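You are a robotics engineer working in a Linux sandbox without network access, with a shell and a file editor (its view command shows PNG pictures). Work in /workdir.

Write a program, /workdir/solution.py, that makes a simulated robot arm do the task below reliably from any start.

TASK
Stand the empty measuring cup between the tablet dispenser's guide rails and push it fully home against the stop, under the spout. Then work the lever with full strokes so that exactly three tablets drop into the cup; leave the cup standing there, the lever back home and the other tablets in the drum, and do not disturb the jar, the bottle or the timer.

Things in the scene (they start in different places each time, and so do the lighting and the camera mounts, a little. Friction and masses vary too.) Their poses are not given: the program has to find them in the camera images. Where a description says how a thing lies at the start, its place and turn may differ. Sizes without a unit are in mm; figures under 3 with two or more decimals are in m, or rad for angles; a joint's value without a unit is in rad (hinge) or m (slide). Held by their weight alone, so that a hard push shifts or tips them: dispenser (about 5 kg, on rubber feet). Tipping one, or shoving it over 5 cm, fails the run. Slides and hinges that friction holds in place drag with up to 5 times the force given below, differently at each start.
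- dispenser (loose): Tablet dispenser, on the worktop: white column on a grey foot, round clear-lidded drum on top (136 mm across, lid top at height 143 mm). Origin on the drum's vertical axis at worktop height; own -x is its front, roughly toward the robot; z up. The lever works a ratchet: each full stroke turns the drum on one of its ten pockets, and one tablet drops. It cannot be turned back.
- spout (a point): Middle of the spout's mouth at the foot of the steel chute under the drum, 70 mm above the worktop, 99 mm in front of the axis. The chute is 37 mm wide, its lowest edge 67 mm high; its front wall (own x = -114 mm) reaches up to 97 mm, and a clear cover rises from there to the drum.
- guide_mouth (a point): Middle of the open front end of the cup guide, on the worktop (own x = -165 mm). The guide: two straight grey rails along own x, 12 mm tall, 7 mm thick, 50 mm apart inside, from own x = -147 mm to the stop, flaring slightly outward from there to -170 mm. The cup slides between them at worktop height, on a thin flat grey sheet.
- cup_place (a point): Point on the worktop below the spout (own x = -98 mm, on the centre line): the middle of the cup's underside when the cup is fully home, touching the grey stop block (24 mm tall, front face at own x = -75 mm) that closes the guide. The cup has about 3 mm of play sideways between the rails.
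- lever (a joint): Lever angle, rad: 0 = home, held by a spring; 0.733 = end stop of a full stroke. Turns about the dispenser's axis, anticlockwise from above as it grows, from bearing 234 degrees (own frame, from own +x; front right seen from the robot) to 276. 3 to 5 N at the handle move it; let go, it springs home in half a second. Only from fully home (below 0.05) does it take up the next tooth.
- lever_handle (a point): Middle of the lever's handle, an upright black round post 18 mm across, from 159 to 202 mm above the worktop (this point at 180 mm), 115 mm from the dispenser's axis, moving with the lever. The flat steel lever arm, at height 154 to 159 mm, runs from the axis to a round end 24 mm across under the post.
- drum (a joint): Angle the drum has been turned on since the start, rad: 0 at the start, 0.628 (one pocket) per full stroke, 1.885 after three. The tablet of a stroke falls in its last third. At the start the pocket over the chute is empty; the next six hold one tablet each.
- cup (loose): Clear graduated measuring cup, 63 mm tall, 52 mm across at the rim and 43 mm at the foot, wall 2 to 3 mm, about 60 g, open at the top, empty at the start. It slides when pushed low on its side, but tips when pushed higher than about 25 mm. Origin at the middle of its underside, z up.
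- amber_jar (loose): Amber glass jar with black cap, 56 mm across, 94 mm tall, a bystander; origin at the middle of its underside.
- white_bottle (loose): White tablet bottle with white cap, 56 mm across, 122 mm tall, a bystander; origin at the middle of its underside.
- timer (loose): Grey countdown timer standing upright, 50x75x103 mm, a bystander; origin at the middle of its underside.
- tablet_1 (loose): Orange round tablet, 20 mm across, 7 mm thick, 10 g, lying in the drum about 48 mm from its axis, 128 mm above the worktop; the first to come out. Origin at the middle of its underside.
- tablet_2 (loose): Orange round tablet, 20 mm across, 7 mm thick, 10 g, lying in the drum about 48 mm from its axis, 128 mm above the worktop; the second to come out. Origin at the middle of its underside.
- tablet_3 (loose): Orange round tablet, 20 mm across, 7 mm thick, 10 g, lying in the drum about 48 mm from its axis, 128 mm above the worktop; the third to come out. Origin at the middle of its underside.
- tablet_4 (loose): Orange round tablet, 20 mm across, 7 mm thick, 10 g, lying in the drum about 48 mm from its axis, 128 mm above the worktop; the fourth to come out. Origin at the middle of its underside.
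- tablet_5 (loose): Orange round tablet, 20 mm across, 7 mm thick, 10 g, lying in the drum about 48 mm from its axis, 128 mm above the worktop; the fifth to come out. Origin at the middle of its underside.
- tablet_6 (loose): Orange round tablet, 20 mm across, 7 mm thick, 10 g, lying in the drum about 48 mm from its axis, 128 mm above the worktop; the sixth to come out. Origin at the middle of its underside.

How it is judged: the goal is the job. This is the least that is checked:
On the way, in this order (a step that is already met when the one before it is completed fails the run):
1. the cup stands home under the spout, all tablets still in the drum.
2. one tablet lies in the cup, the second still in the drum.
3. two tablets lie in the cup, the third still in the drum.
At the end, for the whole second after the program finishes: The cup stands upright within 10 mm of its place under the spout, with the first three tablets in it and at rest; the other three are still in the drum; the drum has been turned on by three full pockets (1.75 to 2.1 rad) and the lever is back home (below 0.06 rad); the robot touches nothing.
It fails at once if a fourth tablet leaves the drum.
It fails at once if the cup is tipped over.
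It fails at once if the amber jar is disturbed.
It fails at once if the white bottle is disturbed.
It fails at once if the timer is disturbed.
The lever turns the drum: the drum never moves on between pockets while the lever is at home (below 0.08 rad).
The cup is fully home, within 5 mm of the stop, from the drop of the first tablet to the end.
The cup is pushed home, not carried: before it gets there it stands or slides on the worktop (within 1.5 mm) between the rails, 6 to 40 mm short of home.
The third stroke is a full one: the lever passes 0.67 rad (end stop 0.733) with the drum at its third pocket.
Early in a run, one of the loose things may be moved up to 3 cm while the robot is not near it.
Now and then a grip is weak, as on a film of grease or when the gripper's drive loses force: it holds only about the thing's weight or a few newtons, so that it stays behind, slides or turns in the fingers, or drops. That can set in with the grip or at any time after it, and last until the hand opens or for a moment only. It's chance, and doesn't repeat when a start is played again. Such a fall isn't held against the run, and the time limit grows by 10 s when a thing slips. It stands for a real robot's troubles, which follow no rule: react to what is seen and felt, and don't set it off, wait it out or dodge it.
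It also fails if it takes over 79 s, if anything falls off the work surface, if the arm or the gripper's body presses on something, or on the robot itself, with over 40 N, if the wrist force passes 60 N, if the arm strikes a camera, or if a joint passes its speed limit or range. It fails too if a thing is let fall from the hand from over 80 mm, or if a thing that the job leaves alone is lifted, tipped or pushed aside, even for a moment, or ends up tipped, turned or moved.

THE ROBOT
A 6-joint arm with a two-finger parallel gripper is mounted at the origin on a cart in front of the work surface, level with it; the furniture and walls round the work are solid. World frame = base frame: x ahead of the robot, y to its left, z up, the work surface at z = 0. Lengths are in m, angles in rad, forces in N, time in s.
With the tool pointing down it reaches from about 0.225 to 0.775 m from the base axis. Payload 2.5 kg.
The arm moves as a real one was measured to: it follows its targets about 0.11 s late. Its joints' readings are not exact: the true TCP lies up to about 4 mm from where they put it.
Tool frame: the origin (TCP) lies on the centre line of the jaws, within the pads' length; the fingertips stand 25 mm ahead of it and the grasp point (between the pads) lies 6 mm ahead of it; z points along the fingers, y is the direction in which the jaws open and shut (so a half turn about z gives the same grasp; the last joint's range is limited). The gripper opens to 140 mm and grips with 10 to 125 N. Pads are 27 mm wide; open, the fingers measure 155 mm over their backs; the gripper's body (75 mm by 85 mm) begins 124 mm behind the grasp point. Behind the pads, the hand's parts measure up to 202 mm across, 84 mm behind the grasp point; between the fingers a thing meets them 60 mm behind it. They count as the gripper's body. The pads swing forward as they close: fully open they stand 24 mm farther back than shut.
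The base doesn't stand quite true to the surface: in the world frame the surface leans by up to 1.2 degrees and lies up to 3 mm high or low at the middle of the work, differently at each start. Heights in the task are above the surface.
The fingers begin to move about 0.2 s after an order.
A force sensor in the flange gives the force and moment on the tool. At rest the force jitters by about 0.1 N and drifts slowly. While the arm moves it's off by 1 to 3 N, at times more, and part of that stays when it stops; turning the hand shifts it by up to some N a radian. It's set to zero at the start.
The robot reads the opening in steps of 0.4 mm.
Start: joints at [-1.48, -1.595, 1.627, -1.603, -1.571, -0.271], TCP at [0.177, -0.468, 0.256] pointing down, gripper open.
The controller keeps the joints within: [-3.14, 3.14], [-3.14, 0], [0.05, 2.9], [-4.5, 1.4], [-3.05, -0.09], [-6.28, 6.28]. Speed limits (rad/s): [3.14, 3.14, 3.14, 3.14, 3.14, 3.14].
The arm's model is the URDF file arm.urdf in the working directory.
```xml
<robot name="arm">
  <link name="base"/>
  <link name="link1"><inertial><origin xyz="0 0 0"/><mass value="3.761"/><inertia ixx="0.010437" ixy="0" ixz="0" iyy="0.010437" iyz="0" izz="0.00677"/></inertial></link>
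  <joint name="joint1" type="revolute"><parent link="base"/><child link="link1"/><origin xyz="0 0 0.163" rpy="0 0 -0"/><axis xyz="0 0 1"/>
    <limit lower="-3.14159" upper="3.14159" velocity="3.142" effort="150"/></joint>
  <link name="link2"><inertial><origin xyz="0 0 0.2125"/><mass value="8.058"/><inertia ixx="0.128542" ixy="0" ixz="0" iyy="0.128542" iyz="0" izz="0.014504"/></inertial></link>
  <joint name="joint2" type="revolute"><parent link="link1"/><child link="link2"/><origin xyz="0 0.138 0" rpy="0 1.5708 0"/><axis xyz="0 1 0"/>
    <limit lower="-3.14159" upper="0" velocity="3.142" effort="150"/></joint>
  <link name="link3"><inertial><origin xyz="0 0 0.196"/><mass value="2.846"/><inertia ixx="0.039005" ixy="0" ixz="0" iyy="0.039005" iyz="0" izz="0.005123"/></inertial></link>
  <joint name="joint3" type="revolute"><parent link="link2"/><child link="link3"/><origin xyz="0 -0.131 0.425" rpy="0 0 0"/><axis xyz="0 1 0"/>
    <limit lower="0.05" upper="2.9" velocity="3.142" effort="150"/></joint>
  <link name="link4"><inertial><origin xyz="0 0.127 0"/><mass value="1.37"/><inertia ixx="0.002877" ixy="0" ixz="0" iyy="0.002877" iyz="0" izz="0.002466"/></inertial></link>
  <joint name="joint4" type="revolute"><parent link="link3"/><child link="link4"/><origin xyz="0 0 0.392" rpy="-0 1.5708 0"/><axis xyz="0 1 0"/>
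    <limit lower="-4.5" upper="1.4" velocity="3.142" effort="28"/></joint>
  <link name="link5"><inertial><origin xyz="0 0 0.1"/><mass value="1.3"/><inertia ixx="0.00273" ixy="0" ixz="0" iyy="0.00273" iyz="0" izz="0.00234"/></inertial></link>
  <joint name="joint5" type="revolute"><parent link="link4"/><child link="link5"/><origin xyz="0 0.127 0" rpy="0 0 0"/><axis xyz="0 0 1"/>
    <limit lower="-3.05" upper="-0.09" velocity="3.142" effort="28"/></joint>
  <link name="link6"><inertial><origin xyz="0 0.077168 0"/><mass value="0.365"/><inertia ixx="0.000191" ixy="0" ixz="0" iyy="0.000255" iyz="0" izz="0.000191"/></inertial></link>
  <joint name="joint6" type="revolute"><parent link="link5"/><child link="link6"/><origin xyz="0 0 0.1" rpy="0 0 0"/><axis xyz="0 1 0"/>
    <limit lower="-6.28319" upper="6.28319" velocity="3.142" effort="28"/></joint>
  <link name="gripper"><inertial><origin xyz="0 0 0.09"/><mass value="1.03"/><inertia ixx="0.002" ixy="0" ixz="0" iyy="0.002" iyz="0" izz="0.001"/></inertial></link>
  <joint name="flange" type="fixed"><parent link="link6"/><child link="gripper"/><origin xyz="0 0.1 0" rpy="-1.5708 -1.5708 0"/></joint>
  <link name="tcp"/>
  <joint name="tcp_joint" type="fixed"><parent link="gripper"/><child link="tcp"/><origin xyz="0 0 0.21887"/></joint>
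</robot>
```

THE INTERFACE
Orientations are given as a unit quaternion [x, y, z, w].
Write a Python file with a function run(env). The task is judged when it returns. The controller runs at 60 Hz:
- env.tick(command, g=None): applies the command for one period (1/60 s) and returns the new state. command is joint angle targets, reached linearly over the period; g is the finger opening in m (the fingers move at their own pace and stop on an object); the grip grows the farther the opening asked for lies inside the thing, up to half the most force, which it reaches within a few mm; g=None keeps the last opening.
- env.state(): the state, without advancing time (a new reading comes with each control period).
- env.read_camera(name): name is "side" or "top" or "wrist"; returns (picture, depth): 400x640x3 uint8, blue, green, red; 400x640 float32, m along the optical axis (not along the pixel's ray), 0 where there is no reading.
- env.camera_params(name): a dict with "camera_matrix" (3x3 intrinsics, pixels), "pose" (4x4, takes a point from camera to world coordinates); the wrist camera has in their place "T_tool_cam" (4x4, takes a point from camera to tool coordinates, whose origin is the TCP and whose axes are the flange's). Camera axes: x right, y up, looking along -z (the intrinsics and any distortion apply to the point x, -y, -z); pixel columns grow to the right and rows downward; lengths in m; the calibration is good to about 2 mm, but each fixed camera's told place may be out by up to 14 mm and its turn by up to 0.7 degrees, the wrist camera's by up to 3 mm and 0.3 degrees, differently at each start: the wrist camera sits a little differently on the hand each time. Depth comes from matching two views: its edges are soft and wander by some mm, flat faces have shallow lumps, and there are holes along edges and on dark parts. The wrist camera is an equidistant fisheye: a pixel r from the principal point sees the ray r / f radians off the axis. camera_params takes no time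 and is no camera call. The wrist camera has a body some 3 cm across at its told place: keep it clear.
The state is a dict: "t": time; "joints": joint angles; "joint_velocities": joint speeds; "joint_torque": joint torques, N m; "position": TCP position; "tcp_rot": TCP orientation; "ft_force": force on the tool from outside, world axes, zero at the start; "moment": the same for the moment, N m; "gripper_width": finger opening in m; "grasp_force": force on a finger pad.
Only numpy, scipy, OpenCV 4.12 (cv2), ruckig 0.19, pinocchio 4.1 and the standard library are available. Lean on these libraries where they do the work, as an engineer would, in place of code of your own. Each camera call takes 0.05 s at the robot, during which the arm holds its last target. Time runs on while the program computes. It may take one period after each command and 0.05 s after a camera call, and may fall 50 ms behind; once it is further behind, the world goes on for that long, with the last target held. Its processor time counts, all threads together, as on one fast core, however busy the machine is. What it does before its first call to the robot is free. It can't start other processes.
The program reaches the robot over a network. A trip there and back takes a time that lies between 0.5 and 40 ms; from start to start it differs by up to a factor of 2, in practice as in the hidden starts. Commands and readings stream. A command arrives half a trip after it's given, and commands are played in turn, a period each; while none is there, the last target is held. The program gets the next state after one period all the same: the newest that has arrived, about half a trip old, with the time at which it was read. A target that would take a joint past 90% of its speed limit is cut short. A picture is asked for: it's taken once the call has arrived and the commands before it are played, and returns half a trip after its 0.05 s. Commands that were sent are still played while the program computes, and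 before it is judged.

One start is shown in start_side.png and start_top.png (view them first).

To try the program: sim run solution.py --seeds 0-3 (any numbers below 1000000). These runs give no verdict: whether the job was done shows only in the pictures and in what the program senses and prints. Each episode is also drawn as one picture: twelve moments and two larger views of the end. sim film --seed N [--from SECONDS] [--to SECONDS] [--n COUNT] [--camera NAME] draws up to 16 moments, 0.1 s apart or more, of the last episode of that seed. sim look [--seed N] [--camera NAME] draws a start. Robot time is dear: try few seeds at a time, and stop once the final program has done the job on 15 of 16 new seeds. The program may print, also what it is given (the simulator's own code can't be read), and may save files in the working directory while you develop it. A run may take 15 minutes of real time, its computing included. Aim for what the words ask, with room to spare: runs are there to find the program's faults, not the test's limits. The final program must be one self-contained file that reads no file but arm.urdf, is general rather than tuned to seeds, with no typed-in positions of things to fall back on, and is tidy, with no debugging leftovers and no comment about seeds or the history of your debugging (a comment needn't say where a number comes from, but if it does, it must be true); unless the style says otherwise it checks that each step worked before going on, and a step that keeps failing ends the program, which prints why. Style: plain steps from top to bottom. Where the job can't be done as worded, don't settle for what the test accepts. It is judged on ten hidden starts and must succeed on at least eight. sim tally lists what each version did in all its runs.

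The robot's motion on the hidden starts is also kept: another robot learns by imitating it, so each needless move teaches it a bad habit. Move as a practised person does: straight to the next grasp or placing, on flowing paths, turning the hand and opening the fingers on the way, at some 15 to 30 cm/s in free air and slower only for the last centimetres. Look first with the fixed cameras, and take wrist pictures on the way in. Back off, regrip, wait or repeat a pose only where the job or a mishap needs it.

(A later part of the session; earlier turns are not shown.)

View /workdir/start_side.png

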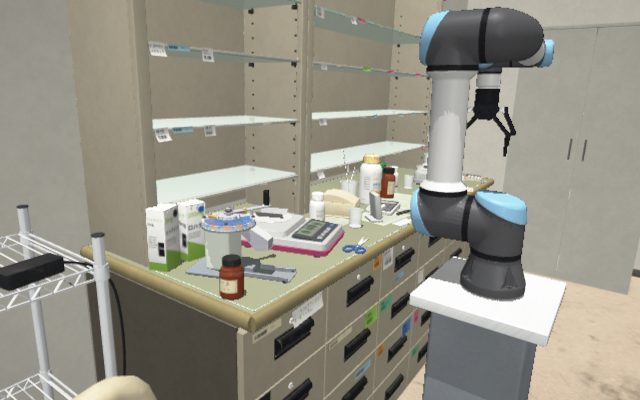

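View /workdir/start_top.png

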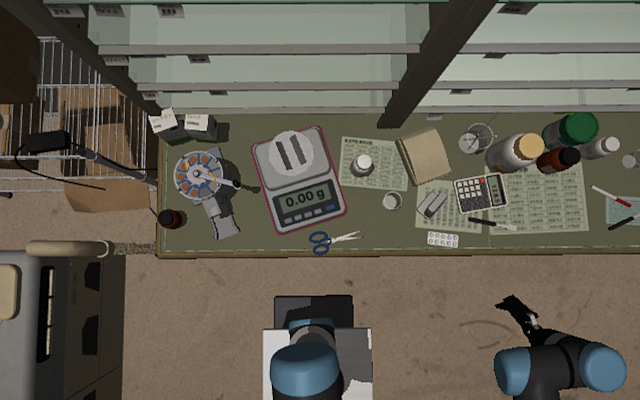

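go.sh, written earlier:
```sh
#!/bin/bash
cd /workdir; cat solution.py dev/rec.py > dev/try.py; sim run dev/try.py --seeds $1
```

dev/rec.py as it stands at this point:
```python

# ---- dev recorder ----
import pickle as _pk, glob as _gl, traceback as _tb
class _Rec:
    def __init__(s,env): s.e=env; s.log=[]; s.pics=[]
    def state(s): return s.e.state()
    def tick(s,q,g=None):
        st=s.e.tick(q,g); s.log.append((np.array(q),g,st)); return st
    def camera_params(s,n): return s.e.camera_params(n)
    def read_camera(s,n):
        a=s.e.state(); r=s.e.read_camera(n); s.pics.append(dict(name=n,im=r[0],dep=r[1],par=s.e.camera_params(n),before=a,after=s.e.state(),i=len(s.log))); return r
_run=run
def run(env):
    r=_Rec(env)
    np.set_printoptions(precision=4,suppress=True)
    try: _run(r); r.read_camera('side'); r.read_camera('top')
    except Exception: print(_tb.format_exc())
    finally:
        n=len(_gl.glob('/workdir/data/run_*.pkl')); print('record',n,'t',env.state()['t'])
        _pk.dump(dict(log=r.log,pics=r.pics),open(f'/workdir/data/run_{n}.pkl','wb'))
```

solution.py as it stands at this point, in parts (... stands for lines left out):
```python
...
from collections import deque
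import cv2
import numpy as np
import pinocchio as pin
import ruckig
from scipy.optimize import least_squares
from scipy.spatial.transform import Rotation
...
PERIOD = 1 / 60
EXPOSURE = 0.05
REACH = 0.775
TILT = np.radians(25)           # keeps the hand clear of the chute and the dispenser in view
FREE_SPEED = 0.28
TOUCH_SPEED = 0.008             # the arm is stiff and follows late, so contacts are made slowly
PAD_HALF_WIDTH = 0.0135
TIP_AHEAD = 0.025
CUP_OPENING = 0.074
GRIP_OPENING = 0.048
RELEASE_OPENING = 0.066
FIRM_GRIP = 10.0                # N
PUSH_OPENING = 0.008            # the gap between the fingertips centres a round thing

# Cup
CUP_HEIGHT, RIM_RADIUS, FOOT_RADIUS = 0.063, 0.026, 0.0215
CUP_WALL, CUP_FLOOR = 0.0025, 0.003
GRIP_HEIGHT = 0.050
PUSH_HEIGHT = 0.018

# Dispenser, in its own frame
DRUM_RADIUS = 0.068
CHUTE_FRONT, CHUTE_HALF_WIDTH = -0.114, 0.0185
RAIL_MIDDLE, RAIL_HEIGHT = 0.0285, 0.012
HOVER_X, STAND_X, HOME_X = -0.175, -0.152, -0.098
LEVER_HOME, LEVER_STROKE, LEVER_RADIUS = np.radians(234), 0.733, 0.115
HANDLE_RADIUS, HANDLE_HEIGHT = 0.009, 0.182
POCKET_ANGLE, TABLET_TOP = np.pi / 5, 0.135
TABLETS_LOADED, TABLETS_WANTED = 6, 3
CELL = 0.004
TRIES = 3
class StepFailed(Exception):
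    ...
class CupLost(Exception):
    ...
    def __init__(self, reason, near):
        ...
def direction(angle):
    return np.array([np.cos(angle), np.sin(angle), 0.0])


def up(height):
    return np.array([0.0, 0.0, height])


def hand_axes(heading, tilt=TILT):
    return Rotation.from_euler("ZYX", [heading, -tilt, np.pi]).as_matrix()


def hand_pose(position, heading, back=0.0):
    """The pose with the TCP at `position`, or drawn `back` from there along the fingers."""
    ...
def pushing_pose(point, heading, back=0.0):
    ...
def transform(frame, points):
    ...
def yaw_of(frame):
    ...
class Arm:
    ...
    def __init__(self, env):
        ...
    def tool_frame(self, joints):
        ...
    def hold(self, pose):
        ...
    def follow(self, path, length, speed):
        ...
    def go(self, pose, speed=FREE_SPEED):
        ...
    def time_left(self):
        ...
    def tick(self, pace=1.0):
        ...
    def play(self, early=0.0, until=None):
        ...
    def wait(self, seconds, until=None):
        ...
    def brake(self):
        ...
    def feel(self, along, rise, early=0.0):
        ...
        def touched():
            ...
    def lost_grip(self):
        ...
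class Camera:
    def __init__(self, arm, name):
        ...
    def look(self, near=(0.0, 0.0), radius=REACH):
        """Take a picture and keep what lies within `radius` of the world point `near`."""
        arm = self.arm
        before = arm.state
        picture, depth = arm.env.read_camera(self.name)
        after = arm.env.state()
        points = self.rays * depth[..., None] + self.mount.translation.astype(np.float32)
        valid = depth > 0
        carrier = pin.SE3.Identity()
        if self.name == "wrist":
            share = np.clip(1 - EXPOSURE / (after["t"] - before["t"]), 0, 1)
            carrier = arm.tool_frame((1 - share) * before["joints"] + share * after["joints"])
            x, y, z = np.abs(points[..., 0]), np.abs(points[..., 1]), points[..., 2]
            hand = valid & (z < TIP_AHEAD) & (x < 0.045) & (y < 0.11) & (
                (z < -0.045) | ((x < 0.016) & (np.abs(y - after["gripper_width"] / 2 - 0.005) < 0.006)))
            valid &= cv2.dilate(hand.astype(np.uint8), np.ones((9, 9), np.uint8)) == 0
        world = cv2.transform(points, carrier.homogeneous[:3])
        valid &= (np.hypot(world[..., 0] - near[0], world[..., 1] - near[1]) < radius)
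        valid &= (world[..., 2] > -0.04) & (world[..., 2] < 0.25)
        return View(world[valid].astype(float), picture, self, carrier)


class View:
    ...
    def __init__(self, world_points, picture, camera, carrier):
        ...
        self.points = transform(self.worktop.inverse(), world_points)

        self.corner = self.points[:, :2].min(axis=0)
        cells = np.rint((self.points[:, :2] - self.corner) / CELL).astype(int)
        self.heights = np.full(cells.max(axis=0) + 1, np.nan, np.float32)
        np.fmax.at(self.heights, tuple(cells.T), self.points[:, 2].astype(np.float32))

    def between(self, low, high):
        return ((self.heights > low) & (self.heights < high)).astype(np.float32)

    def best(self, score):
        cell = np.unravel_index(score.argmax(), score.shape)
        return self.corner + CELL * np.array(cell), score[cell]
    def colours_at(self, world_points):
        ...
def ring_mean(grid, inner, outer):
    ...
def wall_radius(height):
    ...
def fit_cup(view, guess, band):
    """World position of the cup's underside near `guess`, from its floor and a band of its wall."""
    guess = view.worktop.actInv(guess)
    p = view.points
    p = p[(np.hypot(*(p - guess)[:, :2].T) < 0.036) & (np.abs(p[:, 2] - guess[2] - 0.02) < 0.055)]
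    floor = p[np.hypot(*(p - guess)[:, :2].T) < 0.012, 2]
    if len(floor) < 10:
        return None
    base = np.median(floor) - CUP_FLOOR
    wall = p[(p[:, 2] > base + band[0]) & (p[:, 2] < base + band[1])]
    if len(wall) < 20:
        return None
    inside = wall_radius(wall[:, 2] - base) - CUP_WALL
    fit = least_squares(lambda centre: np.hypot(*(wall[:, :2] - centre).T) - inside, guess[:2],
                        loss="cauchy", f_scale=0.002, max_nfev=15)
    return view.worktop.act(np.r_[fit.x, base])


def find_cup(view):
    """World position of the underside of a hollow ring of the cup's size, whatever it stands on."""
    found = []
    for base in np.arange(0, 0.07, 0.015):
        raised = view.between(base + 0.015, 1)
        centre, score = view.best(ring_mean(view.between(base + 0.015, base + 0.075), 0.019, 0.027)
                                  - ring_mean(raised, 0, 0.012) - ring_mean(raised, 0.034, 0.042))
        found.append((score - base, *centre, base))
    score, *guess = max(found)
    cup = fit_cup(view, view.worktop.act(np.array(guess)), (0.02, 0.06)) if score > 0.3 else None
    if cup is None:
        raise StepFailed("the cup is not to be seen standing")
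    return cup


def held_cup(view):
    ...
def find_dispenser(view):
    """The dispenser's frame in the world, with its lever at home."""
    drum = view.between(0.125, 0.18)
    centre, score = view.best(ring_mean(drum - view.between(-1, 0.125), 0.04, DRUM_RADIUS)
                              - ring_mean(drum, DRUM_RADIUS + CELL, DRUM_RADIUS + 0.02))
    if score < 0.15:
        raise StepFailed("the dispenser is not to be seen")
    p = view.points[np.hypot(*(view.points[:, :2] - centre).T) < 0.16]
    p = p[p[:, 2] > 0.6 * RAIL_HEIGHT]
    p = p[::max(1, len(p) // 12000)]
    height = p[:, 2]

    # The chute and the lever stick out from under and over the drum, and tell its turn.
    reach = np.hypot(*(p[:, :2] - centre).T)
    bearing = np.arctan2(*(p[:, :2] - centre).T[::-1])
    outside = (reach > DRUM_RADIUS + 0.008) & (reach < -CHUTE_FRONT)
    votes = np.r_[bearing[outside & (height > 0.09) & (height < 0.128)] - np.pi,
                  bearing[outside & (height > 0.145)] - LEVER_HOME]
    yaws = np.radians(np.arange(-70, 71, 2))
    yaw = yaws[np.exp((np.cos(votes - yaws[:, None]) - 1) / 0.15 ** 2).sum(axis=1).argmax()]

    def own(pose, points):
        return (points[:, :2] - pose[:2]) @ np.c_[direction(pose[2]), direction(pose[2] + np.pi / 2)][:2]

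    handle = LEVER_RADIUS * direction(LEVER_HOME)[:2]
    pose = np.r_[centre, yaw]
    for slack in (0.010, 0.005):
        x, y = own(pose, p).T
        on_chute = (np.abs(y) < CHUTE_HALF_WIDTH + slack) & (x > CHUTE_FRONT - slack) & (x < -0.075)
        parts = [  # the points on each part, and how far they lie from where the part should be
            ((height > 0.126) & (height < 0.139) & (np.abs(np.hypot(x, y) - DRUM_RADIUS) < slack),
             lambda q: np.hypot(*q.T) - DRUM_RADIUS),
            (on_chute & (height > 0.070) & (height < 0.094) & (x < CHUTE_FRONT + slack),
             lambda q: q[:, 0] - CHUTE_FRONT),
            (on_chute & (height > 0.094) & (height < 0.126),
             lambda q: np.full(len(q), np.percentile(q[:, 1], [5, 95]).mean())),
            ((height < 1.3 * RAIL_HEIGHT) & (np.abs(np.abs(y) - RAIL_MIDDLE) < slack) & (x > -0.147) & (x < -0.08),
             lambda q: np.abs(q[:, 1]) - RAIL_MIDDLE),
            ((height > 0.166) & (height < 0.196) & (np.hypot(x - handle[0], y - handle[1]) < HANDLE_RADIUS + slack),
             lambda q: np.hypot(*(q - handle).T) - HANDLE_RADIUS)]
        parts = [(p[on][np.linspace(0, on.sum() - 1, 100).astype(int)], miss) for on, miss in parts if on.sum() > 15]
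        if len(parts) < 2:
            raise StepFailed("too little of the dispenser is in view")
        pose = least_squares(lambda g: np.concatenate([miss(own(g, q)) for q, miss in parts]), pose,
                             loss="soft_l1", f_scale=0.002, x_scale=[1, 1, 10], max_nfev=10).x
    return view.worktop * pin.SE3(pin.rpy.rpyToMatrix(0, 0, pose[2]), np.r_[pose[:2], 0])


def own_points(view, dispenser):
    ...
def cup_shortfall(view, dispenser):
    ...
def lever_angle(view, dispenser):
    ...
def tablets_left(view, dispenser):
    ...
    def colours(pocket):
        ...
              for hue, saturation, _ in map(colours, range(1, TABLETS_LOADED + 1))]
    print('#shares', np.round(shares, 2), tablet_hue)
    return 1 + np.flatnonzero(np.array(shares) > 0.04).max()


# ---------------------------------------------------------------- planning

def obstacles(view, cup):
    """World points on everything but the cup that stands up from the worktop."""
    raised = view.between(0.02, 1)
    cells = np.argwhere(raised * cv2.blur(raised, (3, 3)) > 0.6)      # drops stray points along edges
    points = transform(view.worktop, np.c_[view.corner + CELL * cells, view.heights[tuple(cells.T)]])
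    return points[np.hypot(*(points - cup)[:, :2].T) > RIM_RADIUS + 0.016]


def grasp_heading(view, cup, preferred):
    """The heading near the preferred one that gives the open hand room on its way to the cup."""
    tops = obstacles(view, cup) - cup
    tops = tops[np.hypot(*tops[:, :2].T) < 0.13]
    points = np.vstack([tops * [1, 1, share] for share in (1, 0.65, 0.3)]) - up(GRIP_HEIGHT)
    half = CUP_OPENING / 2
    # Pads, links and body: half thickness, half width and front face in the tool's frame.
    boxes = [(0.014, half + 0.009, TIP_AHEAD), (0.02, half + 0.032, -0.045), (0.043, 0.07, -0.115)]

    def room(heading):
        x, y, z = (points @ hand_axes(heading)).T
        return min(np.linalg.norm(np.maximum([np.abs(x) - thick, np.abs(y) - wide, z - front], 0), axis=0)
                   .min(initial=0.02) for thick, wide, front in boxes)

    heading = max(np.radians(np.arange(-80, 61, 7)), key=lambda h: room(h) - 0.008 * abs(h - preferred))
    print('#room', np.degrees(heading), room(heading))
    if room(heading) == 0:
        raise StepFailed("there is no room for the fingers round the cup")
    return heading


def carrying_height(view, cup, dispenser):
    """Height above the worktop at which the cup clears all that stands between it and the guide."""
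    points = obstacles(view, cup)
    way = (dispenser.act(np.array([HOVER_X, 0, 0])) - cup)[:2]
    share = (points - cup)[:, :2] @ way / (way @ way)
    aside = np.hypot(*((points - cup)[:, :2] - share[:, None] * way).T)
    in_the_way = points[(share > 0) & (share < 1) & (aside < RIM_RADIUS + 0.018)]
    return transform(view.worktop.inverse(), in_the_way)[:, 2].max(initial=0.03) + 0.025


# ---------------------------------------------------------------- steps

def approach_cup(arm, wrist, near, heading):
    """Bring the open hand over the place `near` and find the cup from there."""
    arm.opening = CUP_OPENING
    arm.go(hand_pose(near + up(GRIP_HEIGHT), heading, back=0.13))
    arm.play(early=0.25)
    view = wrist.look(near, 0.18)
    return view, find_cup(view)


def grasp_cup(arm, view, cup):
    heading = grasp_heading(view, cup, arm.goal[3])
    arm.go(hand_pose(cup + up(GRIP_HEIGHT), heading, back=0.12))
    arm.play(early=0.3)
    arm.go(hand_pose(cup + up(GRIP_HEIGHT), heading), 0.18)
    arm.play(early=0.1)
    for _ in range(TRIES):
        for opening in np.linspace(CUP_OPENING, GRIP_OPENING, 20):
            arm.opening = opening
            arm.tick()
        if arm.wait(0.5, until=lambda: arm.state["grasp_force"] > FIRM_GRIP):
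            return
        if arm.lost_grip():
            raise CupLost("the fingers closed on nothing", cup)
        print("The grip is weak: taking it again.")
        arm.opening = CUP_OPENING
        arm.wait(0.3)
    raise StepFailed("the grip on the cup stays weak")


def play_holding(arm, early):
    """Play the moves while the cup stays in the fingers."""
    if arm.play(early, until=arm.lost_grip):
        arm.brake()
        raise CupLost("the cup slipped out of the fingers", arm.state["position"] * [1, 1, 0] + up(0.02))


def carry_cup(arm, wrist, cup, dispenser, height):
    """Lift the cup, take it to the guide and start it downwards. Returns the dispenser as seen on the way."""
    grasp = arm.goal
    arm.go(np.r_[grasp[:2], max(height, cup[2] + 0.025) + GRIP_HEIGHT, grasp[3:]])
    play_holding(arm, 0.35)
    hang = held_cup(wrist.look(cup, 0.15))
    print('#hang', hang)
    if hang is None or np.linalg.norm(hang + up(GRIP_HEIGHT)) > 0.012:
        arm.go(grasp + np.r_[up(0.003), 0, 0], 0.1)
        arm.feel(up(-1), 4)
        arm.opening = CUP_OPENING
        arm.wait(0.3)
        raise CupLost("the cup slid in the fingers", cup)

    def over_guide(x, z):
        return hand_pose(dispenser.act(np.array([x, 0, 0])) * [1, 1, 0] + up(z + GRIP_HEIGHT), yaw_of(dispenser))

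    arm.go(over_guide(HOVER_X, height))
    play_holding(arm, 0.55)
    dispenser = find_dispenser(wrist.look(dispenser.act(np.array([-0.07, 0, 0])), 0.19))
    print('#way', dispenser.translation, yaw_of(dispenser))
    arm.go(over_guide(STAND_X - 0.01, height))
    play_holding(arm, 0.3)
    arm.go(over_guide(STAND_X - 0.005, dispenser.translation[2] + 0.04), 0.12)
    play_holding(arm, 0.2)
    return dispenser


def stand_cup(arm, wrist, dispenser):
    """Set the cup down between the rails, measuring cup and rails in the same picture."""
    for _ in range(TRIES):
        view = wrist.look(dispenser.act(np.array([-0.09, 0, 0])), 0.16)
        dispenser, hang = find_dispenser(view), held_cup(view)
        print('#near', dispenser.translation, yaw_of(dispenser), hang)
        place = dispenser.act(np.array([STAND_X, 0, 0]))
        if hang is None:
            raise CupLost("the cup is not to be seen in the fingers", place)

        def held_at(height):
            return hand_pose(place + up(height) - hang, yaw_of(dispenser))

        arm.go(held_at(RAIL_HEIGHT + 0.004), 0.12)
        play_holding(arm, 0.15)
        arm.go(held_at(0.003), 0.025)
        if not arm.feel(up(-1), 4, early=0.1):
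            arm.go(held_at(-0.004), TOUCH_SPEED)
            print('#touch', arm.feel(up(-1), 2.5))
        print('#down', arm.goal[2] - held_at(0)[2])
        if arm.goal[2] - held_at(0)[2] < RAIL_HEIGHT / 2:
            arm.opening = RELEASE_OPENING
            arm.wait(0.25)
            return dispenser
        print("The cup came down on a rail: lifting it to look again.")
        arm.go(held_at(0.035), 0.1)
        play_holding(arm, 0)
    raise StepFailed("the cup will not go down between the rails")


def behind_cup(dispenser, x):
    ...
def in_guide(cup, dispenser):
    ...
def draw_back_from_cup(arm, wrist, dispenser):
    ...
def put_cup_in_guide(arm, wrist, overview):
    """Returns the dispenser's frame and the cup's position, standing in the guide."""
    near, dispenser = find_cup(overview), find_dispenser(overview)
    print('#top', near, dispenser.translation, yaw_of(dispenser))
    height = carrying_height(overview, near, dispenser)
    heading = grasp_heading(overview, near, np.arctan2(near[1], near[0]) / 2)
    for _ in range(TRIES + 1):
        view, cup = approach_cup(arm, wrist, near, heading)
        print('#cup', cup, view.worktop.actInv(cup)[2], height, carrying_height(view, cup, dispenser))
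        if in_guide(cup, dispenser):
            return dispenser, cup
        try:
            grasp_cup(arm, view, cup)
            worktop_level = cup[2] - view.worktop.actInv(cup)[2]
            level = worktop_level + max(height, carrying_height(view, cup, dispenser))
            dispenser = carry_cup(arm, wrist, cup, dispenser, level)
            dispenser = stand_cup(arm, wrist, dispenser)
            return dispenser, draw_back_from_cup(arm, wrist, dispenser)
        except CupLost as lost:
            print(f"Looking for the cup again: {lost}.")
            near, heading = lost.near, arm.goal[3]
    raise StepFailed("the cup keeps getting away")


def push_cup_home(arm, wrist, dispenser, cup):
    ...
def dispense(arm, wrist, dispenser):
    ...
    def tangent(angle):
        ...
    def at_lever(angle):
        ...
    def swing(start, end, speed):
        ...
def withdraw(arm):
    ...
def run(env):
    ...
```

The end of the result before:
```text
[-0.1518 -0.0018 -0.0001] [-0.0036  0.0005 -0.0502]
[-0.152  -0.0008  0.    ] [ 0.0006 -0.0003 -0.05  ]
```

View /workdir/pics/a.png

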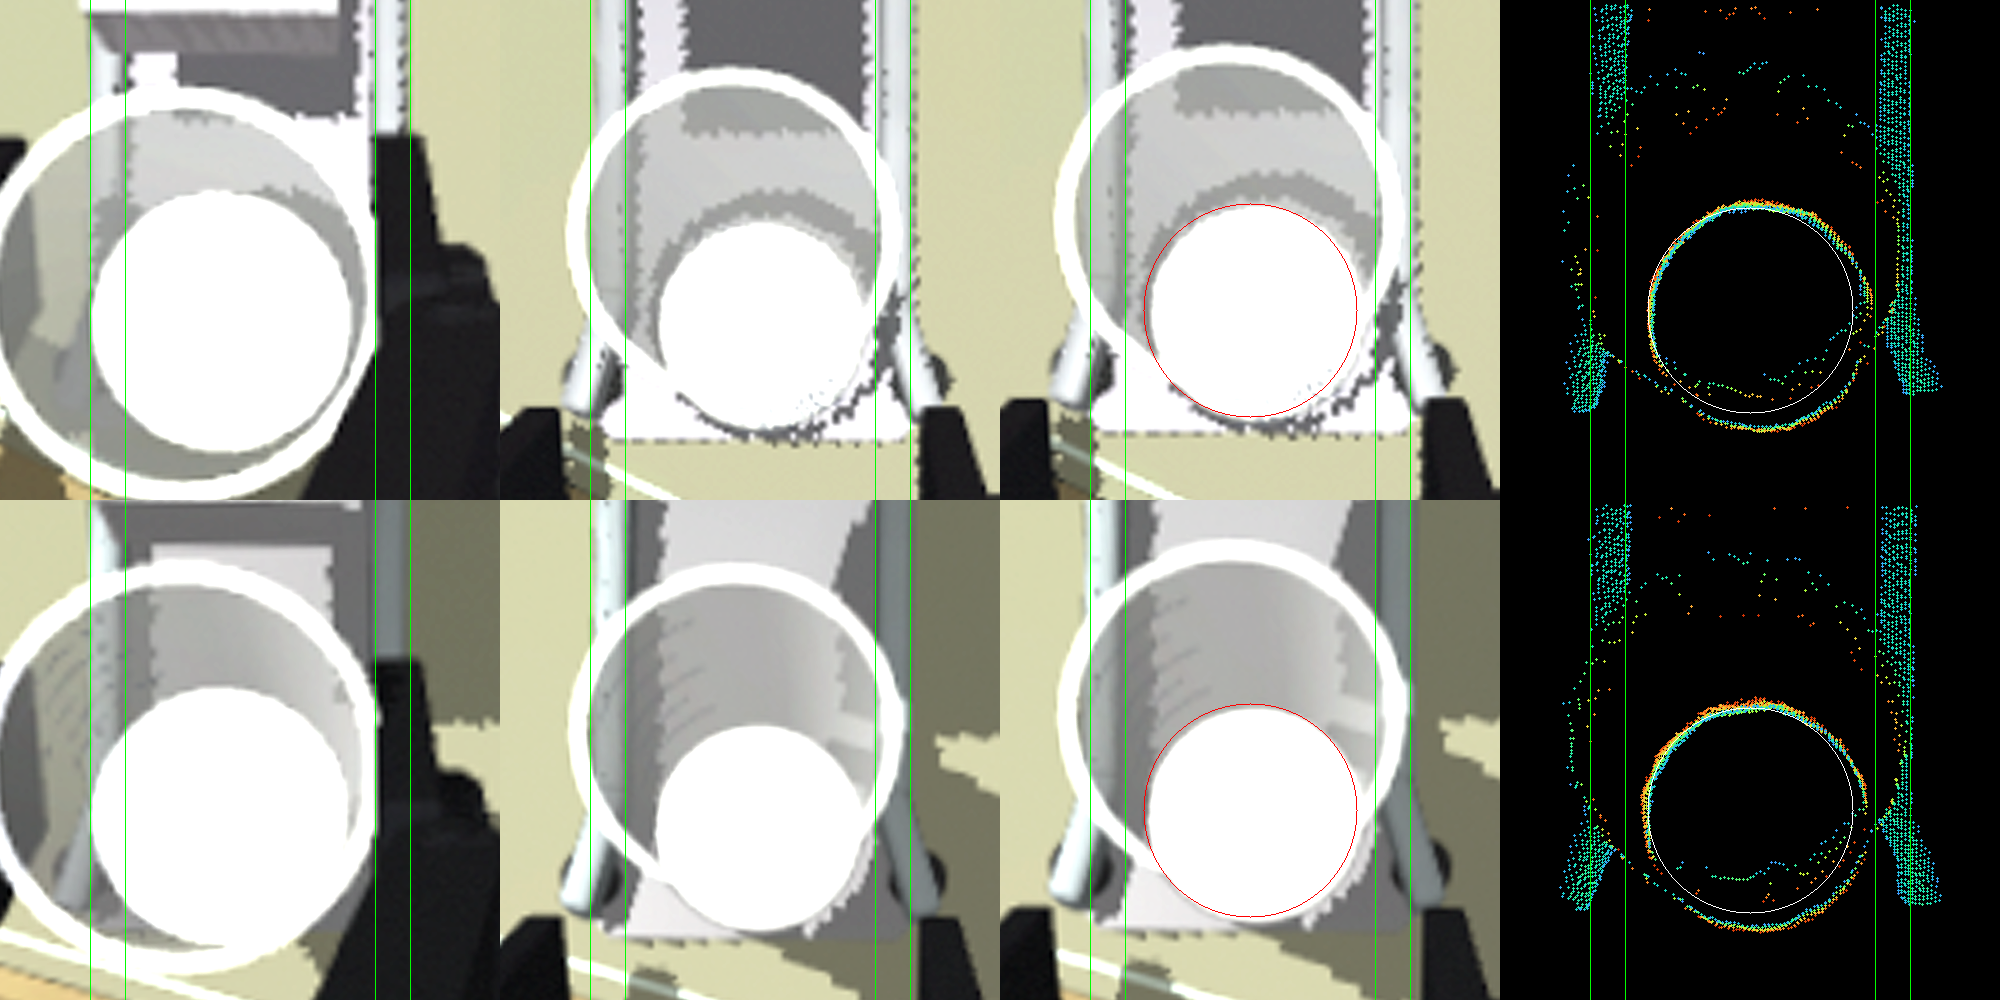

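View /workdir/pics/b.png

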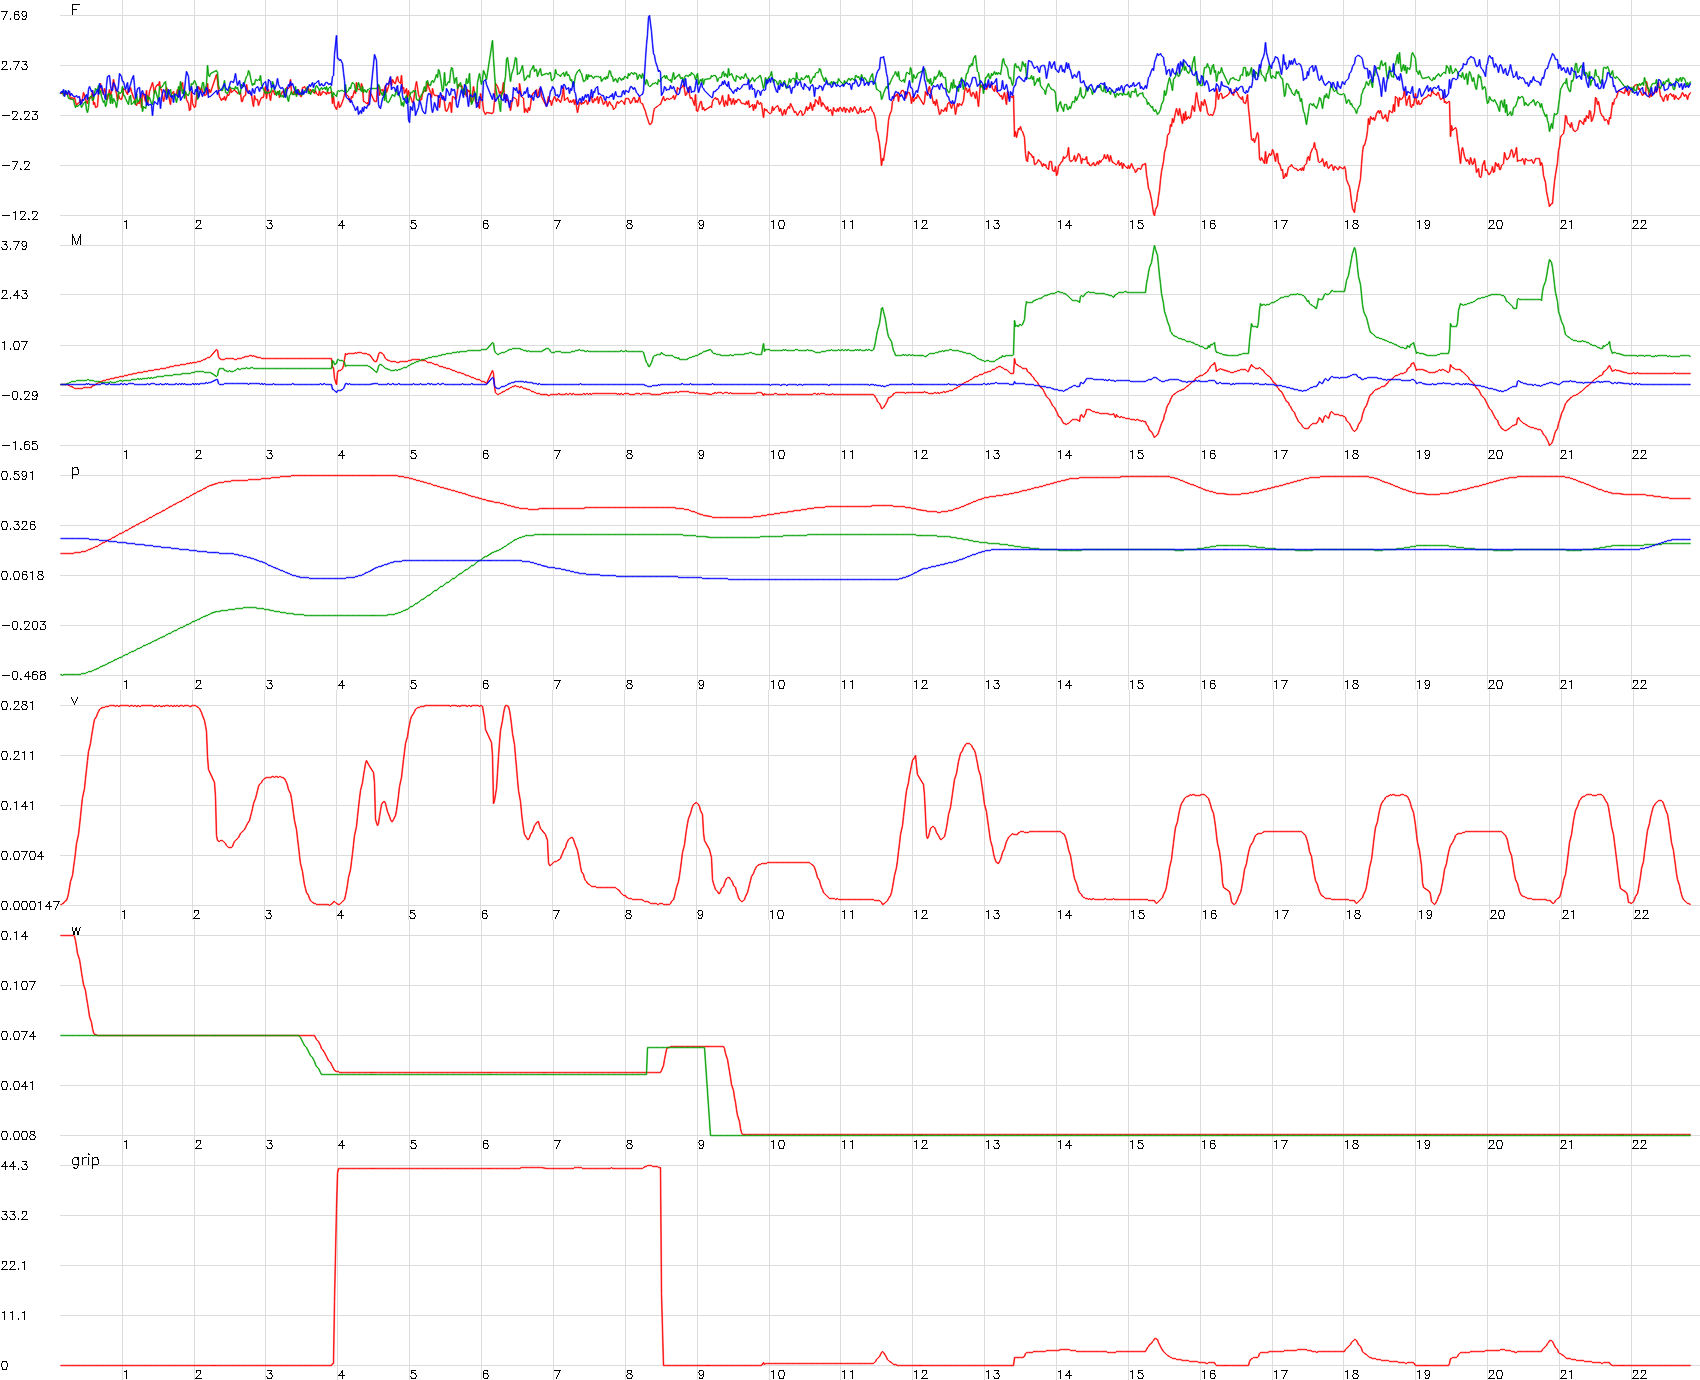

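```bash
cd /workdir; python3 - <<'E'
s=open('solution.py').read()
def rep(a,b):
    global s
    assert s.count(a)==1,(a,s.count(a)); s=s.replace(a,b)
def between(a,b,new):
    global s
    i=s.index(a); j=s.index(b,i) if b else len(s); s=s[:i]+new+s[j:]
rep("CUP_WALL, CUP_FLOOR = 0.0025, 0.003","CUP_FLOOR = 0.003")
between("    inside = wall_radius(","def find_cup",'''    taper = wall_radius(wall[:, 2] - base)
    fit = least_squares(lambda g: np.hypot(*(wall[:, :2] - g[:2]).T) - taper + g[2], np.r_[guess[:2], 0.002],
                        loss="cauchy", f_scale=0.002, max_nfev=15)
    return view.worktop.act(np.r_[fit.x[:2], base])


''')
between("def obstacles(","def play_holding",'''def obstacles(view, cup):
    """World x and y, and height above the worktop, of everything that stands up but the cup."""
    raised = view.between(0.02, 1)
    cells = np.argwhere(raised * cv2.blur(raised, (3, 3)) > 0.6)      # drops stray points along edges
    points = np.c_[view.corner + CELL * cells, view.heights[tuple(cells.T)]]
    points[:, :2] = transform(view.worktop, points)[:, :2]
    return points[distance(points, cup) > RIM_RADIUS + 0.016]


def grasp_heading(view, cup, preferred, enough):
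    """The heading nearest the preferred one that leaves `enough` room round the open hand."""
    tops = obstacles(view, cup)
    tops = tops[distance(tops, cup) < 0.13]
    points = np.vstack([tops * [1, 1, share] for share in (1, 0.65, 0.3)])
    points -= [cup[0], cup[1], view.height_of(cup) + GRIP_HEIGHT]
    half = CUP_OPENING / 2
    # Pads, links and body: half thickness, half width and front face in the tool's frame.
    boxes = [(0.014, half + 0.009, TIP_AHEAD), (0.02, half + 0.032, -0.045), (0.043, 0.07, -0.115)]

    def room(heading):
        x, y, z = (points @ hand_axes(heading)).T
        return min(np.linalg.norm(np.maximum([np.abs(x) - thick, np.abs(y) - wide, z - front], 0), axis=0)
                   .min(initial=enough) for thick, wide, front in boxes)

    headings = np.r_[preferred, np.radians(np.arange(-80, 61, 7))]
    heading = max(headings, key=lambda h: room(h) - 0.005 * abs(h - preferred))
    print('#room', np.degrees(heading), room(heading))
    return heading, room(heading)


def plan_lift(view, far_obstacles, cup, heading, dispenser):
    """The world point to lift the cup to, from where it can go straight and level to the guide.

    Drawing it back a little on the way up can save a climb over a tall neighbour.
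    """
    points = np.vstack([obstacles(view, cup), far_obstacles[distance(far_obstacles, cup) > 0.15]])
    end = dispenser.act(np.array([HOVER_X, 0, 0]))

    def lift(back):
        start = cup - back * direction(heading)
        way = (end - start)[:2]
        share = (points - start)[:, :2] @ way / (way @ way)
        aside = np.hypot(*((points - start)[:, :2] - share[:, None] * way).T)
        tallest = points[(share > 0) & (share < 1) & (aside < RIM_RADIUS + 0.022), 2].max(initial=0.03)
        return start + up(max(tallest - view.height_of(cup), 0) + 0.025)

    return min(map(lift, (0, 0.015, 0.03, 0.045)), key=lambda p: p[2] + 0.5 * distance(p, cup))


# ---------------------------------------------------------------- steps

def approach_cup(arm, wrist, near, heading):
    """Bring the open hand over the place `near` and find the cup on the way in."""
    arm.opening = CUP_OPENING
    arm.go(hand_pose(near + up(GRIP_HEIGHT), heading, back=0.13))
    arm.play(early=0.25)
    view = wrist.look(near, 0.18)
    return view, find_cup(view)


def grasp_cup(arm, wrist, view, cup):
    """Come down round the cup and grip it. A last look just above it shows if anything was moved."""
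    heading, _ = grasp_heading(view, cup, arm.goal[3], enough=0.012)
    arm.go(hand_pose(cup + up(GRIP_HEIGHT), heading, back=0.12))
    arm.play(early=0.35)
    arm.go(hand_pose(cup + up(GRIP_HEIGHT), heading, back=0.06), 0.15)
    arm.play(early=0.15)

    view = wrist.look(cup, 0.18)
    cup = find_cup(view)
    print('#cup2', cup)
    heading, room = grasp_heading(view, cup, heading, enough=0.008)
    if room < 0.002:
        raise StepFailed("there is no room for the fingers round the cup")
    above = hand_pose(cup + up(GRIP_HEIGHT), heading, back=0.06)
    if distance(above, arm.goal) > 0.005 or heading != arm.goal[3]:
        arm.go(above)
        arm.play(early=0.1)
    arm.go(hand_pose(cup + up(GRIP_HEIGHT), heading), 0.12)
    if arm.feel(hand_axes(heading)[:, 2], 10, early=0.12):
        raise CupLost("a finger met something on the way down", cup)

    for _ in range(TRIES):
        for opening in np.linspace(CUP_OPENING, GRIP_OPENING, 20):
            arm.opening = opening
            arm.tick()
        if arm.wait(0.5, until=lambda: arm.state["grasp_force"] > FIRM_GRIP):
            return view, cup
        if arm.lost_grip():
            raise CupLost("the fingers closed on nothing", cup)
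        print("The grip is weak: taking it again.")
        arm.opening = CUP_OPENING
        arm.wait(0.3)
    raise StepFailed("the grip on the cup stays weak")


''')
between("def carry_cup","def stand_cup",'''def lift_cup(arm, wrist, cup, lifted):
    """Start the cup upwards, and put it back if it is seen to slide in the fingers."""
    grasp = arm.goal
    arm.go(hand_pose(lifted + up(GRIP_HEIGHT), grasp[3]), 0.2)
    play_holding(arm, 0.3)
    hang = held_cup(wrist.look(cup, 0.15))
    print('#hang', hang, lifted - cup)
    if hang is None or hang[2] < -GRIP_HEIGHT - 0.008:
        arm.go(grasp + np.r_[up(0.003), 0, 0], 0.1)
        arm.feel(up(-1), 4)
        arm.opening = CUP_OPENING
        arm.wait(0.3)
        raise CupLost("the cup slid in the fingers", cup)


def carry_cup(arm, wrist, dispenser):
    """Take the cup to the guide and start it downwards. Returns the dispenser as seen on the way."""
    def over_guide(x, tcp_z):
        return hand_pose(np.r_[dispenser.act(np.array([x, 0, 0]))[:2], tcp_z], yaw_of(dispenser))

    arm.go(over_guide(HOVER_X, arm.goal[2]))
    play_holding(arm, 0.38)
    dispenser = find_dispenser(wrist.look(dispenser.act(np.array([-0.07, 0, 0])), 0.19))
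    print('#way', dispenser.translation, yaw_of(dispenser))
    arm.go(over_guide(STAND_X - 0.01, arm.goal[2]))
    play_holding(arm, 0.3)
    arm.go(over_guide(STAND_X - 0.005, dispenser.translation[2] + 0.04 + GRIP_HEIGHT), 0.12)
    play_holding(arm, 0.2)
    return dispenser


''')
between("    height = carrying_height(overview","        except CupLost",'''    far_obstacles = obstacles(overview, near)
    heading, _ = grasp_heading(overview, near, np.arctan2(near[1], near[0]) / 2, enough=0.022)
    for _ in range(TRIES + 1):
        view, cup = approach_cup(arm, wrist, near, heading)
        print('#cup', cup, view.height_of(cup))
        if distance(cup, dispenser.translation) < 0.2:
            dispenser = find_dispenser(view)
            if in_guide(cup, dispenser):
                return dispenser, cup
        try:
            view, cup = grasp_cup(arm, wrist, view, cup)
            lift_cup(arm, wrist, cup, plan_lift(view, far_obstacles, cup, arm.goal[3], dispenser))
            dispenser = carry_cup(arm, wrist, dispenser)
            dispenser = stand_cup(arm, wrist, dispenser)
            return dispenser, draw_back_from_cup(arm, wrist, dispenser)
''')
rep('''def hand_axes(''','''def distance(a, b):
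    """Distance as seen from above."""
    return np.hypot(a[..., 0] - b[0], a[..., 1] - b[1])


def hand_axes(''')
rep('''    def between(self''','''    def height_of(self, world_point):
        return self.worktop.actInv(world_point)[2]

    def between(self''')
rep("(np.hypot(world[..., 0] - near[0], world[..., 1] - near[1]) < radius)","distance(world, near) < radius")
s=s.replace("np.hypot(*(p - guess)[:, :2].T)","distance(p, guess)").replace("np.hypot(*(wall[:, :2] - g[:2]).T)","distance(wall, g)").replace("np.hypot(*(view.points[:, :2] - centre).T)","distance(view.points, centre)").replace("np.hypot(*(p[:, :2] - centre).T)","distance(p, centre)")
open('solution.py','w').write(s)
s=open('dev/rec.py').read()
s=s.replace("n=len(_gl.glob('/workdir/data/run_*.pkl')); print","n=int(abs(r.pics[0]['par']['pose'][0,3]*1e7))%1000*100+len(_gl.glob('/workdir/data/run_*.pkl')); print")
open('dev/rec.py','w').write(s)
E
dev/go.sh 1,4,5,31
```

```text
seed 1: ran (24.12 s, 0.12 s of it while the program computed)
  peaks (forces smoothed over 0.04 s; joint_speed as a share of its limit): {'wrist_N': 10.2, 'joint_speed': 0.55}
  printed:
    #top [ 0.4543 -0.1301 -0.0006] [ 0.546   0.3541 -0.    ] 0.3970832952536868
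    #room 18.0 0.021784618616659614
    #cup [ 0.4631 -0.1428  0.0028] 0.00014579513903905522
    #room 18.0 0.012
    #cup2 [ 0.4629 -0.1427  0.0024]
    #room 18.0 0.008
    #hang [ 0.0002  0.0012 -0.0498] [0.     0.     0.0837]
    #way [0.5476 0.3413 0.0002] 0.4048744842630816
    #near [ 0.5468  0.3416 -0.0007] 0.39354460185003637 [-0.0001  0.0014 -0.0498]
    #touch True
    #down 0.0007057670026340349
    #stands [-0.1532 -0.0021 -0.0003]
    #touch True
    #home 0.0012241233945726512
    #shortfall -0.0003466404720406796
    #stroke 0.7866059680979596 0.008893325813284392
    #shares [0.39 0.46 0.49 0.16 0.5  0.  ] 11.0
    #stroke 0.7891172682639293 0.007466511081650751
    #shares [0.39 0.45 0.49 0.15 0.   0.  ] 11.0
    #stroke 0.790713008328085 0.007910302857359497
    #shares [0.42 0.45 0.49 0.   0.   0.  ] 11.0
    Done: the cup is home and three tablets have left the drum.
    record 96305 t 22.7667
seed 4: ran (23.37 s, 0.18 s of it while the program computed)
  peaks (forces smoothed over 0.04 s; joint_speed as a share of its limit): {'wrist_N': 12.08, 'joint_speed': 0.54}
  printed:
    #top [ 0.4676 -0.1791 -0.0084] [ 0.5629  0.3443 -0.0116] 0.3969420363605882
    #room -10.477342531276935 0.022
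    #cup [ 0.4798 -0.1771  0.0041] 0.0002810411879006266
    #room -10.477342531276935 0.012
    #cup2 [ 0.4796 -0.1766  0.0034]
    #room -10.477342531276935 0.008
    #hang [ 0.0007 -0.0002 -0.0502] [0.     0.     0.0856]
    #way [0.5673 0.3466 0.0008] 0.4111757260566823
    #near [ 0.5671  0.3443 -0.0011] 0.39911036213058243 [ 0.0004  0.0003 -0.0503]
    #touch True
    #down 0.0010568233658342155
    #stands [-0.1533 -0.0013  0.0006]
    #touch True
    #home -0.0008864018927297582
    #shortfall -0.0010394258571774923
    #stroke 0.7558006557551074 -0.00934860674675786
    #shares [0.36 0.49 0.49 0.13 0.43 0.  ] 10.0
    #stroke 0.758132488426898 -0.000375318758525367
    #shares [0.35 0.46 0.49 0.13 0.   0.  ] 10.0
    #stroke 0.7593574767723277 -0.00401418449377644
    #shares [0.39 0.46 0.49 0.   0.   0.  ] 10.0
    Done: the cup is home and three tablets have left the drum.
    record 96206 t 22.0167
seed 5: ran (23.95 s, 0.12 s of it while the program computed)
  peaks (forces smoothed over 0.04 s; joint_speed as a share of its limit): {'wrist_N': 11.56, 'joint_speed': 0.55}
  printed:
    #top [ 0.5691 -0.2287 -0.0109] [ 0.6019  0.3191 -0.0034] 0.2927528873822769
    #room -45.0 0.021467269190311635
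    #cup [ 0.5702 -0.2265 -0.0054] -0.00013656133073812167
    #room -45.0 0.012
    #cup2 [ 0.5701 -0.2259 -0.0056]
    #room -45.0 0.008
    #hang [ 0.0005 -0.0007 -0.0499] [0.     0.     0.0897]
    #way [0.6042 0.3247 0.0048] 0.2624080383799136
    #near [0.6035 0.3225 0.0026] 0.25405634821922307 [ 0.0022 -0.0003 -0.0507]
    #touch False
    #down -0.003999999999999997
    #stands [-0.1526 -0.0024  0.0009]
    #touch True
    #home -0.002095704688121075
    #shortfall -0.00014234918057585977
    #stroke 0.7434054955718816 -0.00477232096043867
    #shares [0.35 0.49 0.5  0.16 0.43 0.  ] 11.0
    #stroke 0.7482386480111618 -0.00284928633572612
    #shares [0.34 0.46 0.49 0.16 0.   0.  ] 11.0
    #stroke 0.7520972865986086 -0.009415880718377068
    #shares [0.38 0.46 0.49 0.   0.   0.  ] 11.0
    Done: the cup is home and three tablets have left the drum.
    record 99507 t 22.6
seed 31: ran (23.51 s, 0.15 s of it while the program computed)
  peaks (forces smoothed over 0.04 s; joint_speed as a share of its limit): {'wrist_N': 10.1, 'joint_speed': 0.53}
  printed:
    #top [ 0.4726 -0.2898  0.0004] [0.6032 0.291  0.0097] 0.40033153499883356
    #room -15.756624026385706 0.022
    #cup [ 0.4588 -0.292  -0.0008] -0.000397047943685681
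    #room -15.756624026385706 0.0
    #cup2 [ 0.4425 -0.2843 -0.001 ]
    #room -15.756624026385706 0.008
    #hang [ 0.0002 -0.0009 -0.0501] [0.     0.     0.0834]
    #way [0.587  0.288  0.0063] 0.3852254456125257
    #near [0.5858 0.2855 0.0053] 0.3748679028367231 [ 0.0007 -0.0008 -0.0501]
    #touch True
    #down 0.00042440760670545835
    #stands [-0.1523 -0.0002 -0.0001]
    #touch True
    #home -0.0009000441039587807
    #shortfall -0.041907018030347784
    #stroke 0.7572833016892482 -0.019627400065203915
    #shares [0.37 0.5  0.55 0.15 0.47 0.  ] 10.0
    #stroke 0.7590534214301822 -0.014331400984476161
    #shares [0.4  0.5  0.54 0.15 0.   0.  ] 10.0
    #stroke 0.7619078199152511 -0.012928763183246872
    #shares [0.43 0.5  0.53 0.   0.   0.  ] 10.0
    Done: the cup is home and three tablets have left the drum.
    record 57204 t 22.1417
seed 1 drawn, picture: /workdir/pics/film_17_1.png
seed 4 drawn, picture: /workdir/pics/film_17_4.png
seed 5 drawn, picture: /workdir/pics/film_17_5.png
seed 31 drawn, picture: /workdir/pics/film_17_31.png
4 run
```

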